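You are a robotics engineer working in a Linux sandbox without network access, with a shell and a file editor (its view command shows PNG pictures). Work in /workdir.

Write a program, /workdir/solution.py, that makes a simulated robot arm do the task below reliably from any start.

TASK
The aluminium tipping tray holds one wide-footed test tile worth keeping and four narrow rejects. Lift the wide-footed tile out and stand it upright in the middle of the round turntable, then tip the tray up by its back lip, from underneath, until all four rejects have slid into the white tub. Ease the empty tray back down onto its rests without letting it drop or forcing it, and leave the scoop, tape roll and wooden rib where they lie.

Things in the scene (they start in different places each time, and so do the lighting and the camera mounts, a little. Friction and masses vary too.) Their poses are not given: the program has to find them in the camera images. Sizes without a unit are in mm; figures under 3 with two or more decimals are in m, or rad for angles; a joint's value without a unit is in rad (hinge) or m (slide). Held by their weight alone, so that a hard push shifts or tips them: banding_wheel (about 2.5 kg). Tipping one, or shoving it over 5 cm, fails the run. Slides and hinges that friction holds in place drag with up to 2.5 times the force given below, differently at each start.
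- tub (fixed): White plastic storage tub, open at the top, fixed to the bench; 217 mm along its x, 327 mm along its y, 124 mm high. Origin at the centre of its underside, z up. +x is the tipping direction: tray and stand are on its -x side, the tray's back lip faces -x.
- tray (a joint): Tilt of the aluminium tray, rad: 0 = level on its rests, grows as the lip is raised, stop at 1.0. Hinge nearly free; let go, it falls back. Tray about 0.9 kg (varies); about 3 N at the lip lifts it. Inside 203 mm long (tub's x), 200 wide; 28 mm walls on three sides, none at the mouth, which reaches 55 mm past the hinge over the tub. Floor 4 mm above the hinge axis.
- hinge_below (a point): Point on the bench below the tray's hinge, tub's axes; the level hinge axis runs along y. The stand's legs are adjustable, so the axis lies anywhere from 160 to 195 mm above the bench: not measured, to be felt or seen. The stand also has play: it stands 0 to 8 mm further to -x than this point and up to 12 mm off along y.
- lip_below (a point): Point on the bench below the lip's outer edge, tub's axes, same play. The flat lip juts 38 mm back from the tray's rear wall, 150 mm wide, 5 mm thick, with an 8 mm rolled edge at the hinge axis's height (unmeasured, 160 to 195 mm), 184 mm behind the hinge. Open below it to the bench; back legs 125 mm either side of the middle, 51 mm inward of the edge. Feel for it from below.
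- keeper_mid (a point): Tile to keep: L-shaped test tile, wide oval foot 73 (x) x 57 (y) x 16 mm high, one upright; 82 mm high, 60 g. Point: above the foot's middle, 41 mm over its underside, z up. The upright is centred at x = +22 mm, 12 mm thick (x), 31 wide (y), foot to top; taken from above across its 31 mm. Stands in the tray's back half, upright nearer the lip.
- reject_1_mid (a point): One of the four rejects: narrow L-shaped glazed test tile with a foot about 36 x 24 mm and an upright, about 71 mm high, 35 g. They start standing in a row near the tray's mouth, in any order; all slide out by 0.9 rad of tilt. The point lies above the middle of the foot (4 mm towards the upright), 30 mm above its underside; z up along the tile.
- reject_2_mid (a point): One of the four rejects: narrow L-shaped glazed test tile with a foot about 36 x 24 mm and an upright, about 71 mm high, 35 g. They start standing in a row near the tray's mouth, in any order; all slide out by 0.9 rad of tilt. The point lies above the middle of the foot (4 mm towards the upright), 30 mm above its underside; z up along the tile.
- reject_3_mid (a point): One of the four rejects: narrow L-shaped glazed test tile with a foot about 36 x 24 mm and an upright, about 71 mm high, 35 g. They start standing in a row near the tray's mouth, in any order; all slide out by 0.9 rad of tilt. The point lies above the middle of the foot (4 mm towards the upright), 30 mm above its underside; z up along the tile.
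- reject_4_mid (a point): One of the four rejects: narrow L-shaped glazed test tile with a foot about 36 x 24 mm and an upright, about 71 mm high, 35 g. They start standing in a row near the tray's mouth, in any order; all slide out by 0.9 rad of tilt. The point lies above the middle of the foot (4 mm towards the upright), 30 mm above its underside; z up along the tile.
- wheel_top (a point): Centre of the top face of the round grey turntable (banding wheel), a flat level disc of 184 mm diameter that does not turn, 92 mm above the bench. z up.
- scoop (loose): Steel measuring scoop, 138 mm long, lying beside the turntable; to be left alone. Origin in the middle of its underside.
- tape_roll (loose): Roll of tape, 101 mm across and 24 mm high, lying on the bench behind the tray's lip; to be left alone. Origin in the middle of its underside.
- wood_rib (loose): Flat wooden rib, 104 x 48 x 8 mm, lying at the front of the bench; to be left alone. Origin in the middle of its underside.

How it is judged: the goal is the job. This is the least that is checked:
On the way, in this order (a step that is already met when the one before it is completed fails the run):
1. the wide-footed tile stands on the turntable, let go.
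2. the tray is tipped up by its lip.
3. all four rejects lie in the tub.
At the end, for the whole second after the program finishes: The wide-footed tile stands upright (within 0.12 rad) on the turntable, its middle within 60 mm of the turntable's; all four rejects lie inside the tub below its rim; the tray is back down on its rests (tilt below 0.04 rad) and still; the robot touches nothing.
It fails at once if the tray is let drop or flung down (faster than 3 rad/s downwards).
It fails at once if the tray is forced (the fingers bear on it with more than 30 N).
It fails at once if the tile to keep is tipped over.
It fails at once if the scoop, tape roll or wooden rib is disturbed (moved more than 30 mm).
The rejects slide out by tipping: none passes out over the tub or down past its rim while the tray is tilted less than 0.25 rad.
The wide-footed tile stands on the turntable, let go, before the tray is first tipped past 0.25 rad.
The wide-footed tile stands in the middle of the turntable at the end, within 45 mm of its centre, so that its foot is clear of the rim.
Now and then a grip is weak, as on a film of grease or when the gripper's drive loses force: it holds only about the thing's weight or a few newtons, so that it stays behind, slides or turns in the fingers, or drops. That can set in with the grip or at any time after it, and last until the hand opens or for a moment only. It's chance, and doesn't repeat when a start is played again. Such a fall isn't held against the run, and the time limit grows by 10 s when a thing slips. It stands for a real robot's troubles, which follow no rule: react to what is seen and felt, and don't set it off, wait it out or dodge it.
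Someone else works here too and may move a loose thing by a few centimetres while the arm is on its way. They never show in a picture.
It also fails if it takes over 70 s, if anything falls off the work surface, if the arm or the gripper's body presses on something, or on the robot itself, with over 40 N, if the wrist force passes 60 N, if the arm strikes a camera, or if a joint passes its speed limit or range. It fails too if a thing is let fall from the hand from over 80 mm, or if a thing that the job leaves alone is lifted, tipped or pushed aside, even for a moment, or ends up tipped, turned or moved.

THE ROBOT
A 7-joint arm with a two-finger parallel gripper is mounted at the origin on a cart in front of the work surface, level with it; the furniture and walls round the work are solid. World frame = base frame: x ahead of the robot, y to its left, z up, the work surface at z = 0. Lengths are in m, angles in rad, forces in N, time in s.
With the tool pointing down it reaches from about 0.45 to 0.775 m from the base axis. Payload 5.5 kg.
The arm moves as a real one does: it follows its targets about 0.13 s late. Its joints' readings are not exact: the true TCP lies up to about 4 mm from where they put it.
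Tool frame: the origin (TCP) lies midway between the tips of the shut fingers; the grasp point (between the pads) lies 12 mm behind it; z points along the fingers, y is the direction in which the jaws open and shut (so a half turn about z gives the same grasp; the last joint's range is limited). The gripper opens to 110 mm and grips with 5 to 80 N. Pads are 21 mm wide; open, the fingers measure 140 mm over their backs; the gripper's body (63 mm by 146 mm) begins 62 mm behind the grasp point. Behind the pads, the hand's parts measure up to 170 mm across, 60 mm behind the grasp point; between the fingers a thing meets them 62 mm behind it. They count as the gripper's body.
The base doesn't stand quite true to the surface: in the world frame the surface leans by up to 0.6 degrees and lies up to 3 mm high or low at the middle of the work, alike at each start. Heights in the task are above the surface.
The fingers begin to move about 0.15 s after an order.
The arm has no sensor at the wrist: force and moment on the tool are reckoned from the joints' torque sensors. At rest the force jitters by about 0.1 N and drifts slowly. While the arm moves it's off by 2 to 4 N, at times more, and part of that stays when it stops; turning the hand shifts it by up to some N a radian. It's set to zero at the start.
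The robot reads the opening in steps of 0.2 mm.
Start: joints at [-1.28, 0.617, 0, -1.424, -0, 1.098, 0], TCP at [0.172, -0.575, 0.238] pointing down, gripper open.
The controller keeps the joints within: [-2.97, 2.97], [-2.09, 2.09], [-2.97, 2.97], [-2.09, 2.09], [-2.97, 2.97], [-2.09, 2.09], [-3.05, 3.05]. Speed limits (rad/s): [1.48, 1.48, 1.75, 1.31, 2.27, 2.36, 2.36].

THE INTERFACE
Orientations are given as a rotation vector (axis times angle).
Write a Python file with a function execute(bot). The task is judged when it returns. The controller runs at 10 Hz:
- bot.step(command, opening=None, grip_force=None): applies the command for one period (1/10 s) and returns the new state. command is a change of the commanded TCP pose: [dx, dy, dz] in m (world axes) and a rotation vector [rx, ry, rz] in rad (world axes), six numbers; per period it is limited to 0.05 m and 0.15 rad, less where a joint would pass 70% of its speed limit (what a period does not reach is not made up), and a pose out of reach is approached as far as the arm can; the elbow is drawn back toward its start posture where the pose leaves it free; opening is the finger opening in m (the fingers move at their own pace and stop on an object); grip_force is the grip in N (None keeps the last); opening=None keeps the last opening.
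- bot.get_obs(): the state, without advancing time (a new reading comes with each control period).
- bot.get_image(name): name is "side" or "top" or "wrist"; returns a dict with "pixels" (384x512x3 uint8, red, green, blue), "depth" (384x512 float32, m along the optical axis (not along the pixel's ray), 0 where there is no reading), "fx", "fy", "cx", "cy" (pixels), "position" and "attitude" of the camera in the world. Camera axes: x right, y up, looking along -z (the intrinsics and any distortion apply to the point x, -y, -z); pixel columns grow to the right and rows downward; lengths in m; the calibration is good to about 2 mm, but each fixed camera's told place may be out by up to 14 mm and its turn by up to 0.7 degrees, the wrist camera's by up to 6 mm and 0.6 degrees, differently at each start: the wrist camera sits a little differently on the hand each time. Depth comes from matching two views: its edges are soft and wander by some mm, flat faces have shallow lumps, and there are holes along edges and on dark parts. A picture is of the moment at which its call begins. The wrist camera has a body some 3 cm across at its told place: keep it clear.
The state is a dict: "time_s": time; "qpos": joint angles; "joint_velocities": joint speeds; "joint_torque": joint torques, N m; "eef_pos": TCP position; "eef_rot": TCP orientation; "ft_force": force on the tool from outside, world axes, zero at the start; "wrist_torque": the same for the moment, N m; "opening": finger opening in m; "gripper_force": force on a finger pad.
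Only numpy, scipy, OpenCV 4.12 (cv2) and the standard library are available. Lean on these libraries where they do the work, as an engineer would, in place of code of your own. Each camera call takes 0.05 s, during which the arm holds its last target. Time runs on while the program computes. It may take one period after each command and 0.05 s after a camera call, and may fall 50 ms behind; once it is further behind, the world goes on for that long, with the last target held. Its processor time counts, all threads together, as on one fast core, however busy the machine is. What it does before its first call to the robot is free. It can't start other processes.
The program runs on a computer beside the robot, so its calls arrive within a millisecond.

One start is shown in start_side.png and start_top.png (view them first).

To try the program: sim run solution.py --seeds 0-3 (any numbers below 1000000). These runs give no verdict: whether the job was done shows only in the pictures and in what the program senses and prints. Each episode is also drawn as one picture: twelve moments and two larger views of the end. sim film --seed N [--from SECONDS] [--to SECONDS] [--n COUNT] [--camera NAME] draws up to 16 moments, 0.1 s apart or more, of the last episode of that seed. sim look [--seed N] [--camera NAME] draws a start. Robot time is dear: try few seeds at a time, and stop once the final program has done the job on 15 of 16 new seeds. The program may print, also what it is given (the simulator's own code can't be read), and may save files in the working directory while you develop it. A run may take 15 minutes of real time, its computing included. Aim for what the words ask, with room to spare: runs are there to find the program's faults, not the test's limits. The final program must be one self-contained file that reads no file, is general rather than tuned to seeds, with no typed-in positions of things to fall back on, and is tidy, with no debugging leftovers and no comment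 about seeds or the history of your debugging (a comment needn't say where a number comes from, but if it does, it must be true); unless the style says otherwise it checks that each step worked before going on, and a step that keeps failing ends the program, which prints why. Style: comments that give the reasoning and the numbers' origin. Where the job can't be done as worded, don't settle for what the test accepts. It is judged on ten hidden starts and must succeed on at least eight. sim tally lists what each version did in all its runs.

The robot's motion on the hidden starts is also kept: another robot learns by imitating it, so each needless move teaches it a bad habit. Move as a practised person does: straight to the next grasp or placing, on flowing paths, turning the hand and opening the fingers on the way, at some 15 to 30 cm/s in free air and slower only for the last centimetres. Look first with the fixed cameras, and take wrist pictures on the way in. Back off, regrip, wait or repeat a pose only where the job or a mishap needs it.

View /workdir/start_side.png

View /workdir/start_top.png

```bash
cd /workdir; ls -la; sim --help; sim run --help; sim film --help; sim look --help; nproc; python3 -c "import numpy,scipy,cv2;print(numpy.__version__,scipy.__version__,cv2.__version__)"; python3 -c "import matplotlib"
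```

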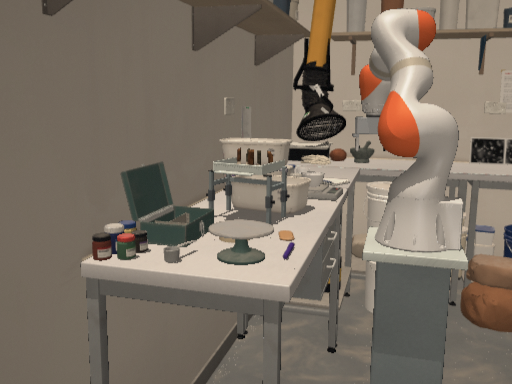

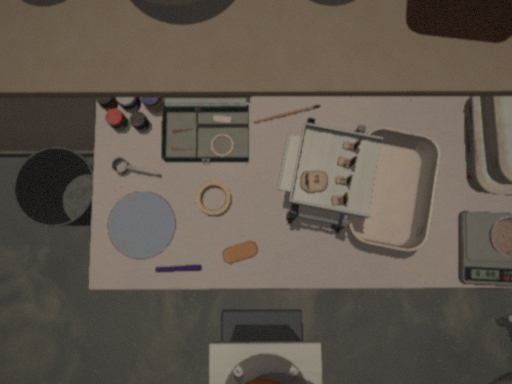

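```text
total 524
drwxr-xr-x  3 agent agent   4096 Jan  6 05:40 .
drwxr-xr-x 23 root  root    4096 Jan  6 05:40 ..
drwxr-xr-x  2 agent agent   4096 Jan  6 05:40 pics
-rw-r--r--  1 agent agent 238914 Jan  1  1970 start_side.png
-rw-r--r--  1 agent agent 278700 Jan  1  1970 start_top.png
usage: sim [-h] {run,look,film,tally} ...

positional arguments:
  {run,look,film,tally}

options:
  -h, --help            show this help message and exit
usage: sim run [-h] [--seeds SEEDS] [--film] program

positional arguments:
  program

options:
  -h, --help     show this help message and exit
  --seeds SEEDS
  --film
usage: sim film [-h] [--seed SEED] [--from START] [--to STOP] [--n N]
                [--camera CAMERA]

options:
  -h, --help       show this help message and exit
  --seed SEED
  --from START
  --to STOP
  --n N
  --camera CAMERA
usage: sim look [-h] [--seed SEED] [--camera CAMERA]

options:
  -h, --help       show this help message and exit
  --seed SEED
  --camera CAMERA
4
2.3.5 1.16.1 4.12.0
Traceback (most recent call last):
  File "<string>", line 1, in <module>
    import matplotlib
ModuleNotFoundError: No module named 'matplotlib'
```

```bash
cd /workdir; for s in 0 1 2 3 4 5; do sim look --seed $s --camera top; done; sim look --seed 0; sim look --seed 0 --camera wrist; ls pics; sim tally
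```

```text
picture: /workdir/pics/look_1.png
picture: /workdir/pics/look_2.png
picture: /workdir/pics/look_3.png
picture: /workdir/pics/look_4.png
picture: /workdir/pics/look_5.png
picture: /workdir/pics/look_6.png
picture: /workdir/pics/look_7.png
picture: /workdir/pics/look_8.png
look_1.png
look_2.png
look_3.png
look_4.png
look_5.png
look_6.png
look_7.png
look_8.png
no runs yet
```

```bash
cd /workdir; python3 -c "
import cv2,numpy as np
im=[cv2.imread(f'pics/look_{i}.png') for i in range(1,9)]
print([i.shape for i in im])
im=[cv2.resize(i,(512,384)) for i in im]+[np.zeros((384,512,3),'uint8')]
cv2.imwrite('m.png',np.vstack([np.hstack(im[i:i+3]) for i in (0,3,6)]))"
```

View /workdir/m.png

```text
[(384, 512, 3), (384, 512, 3), (384, 512, 3), (384, 512, 3), (384, 512, 3), (384, 512, 3), (384, 512, 3), (384, 512, 3)]
```

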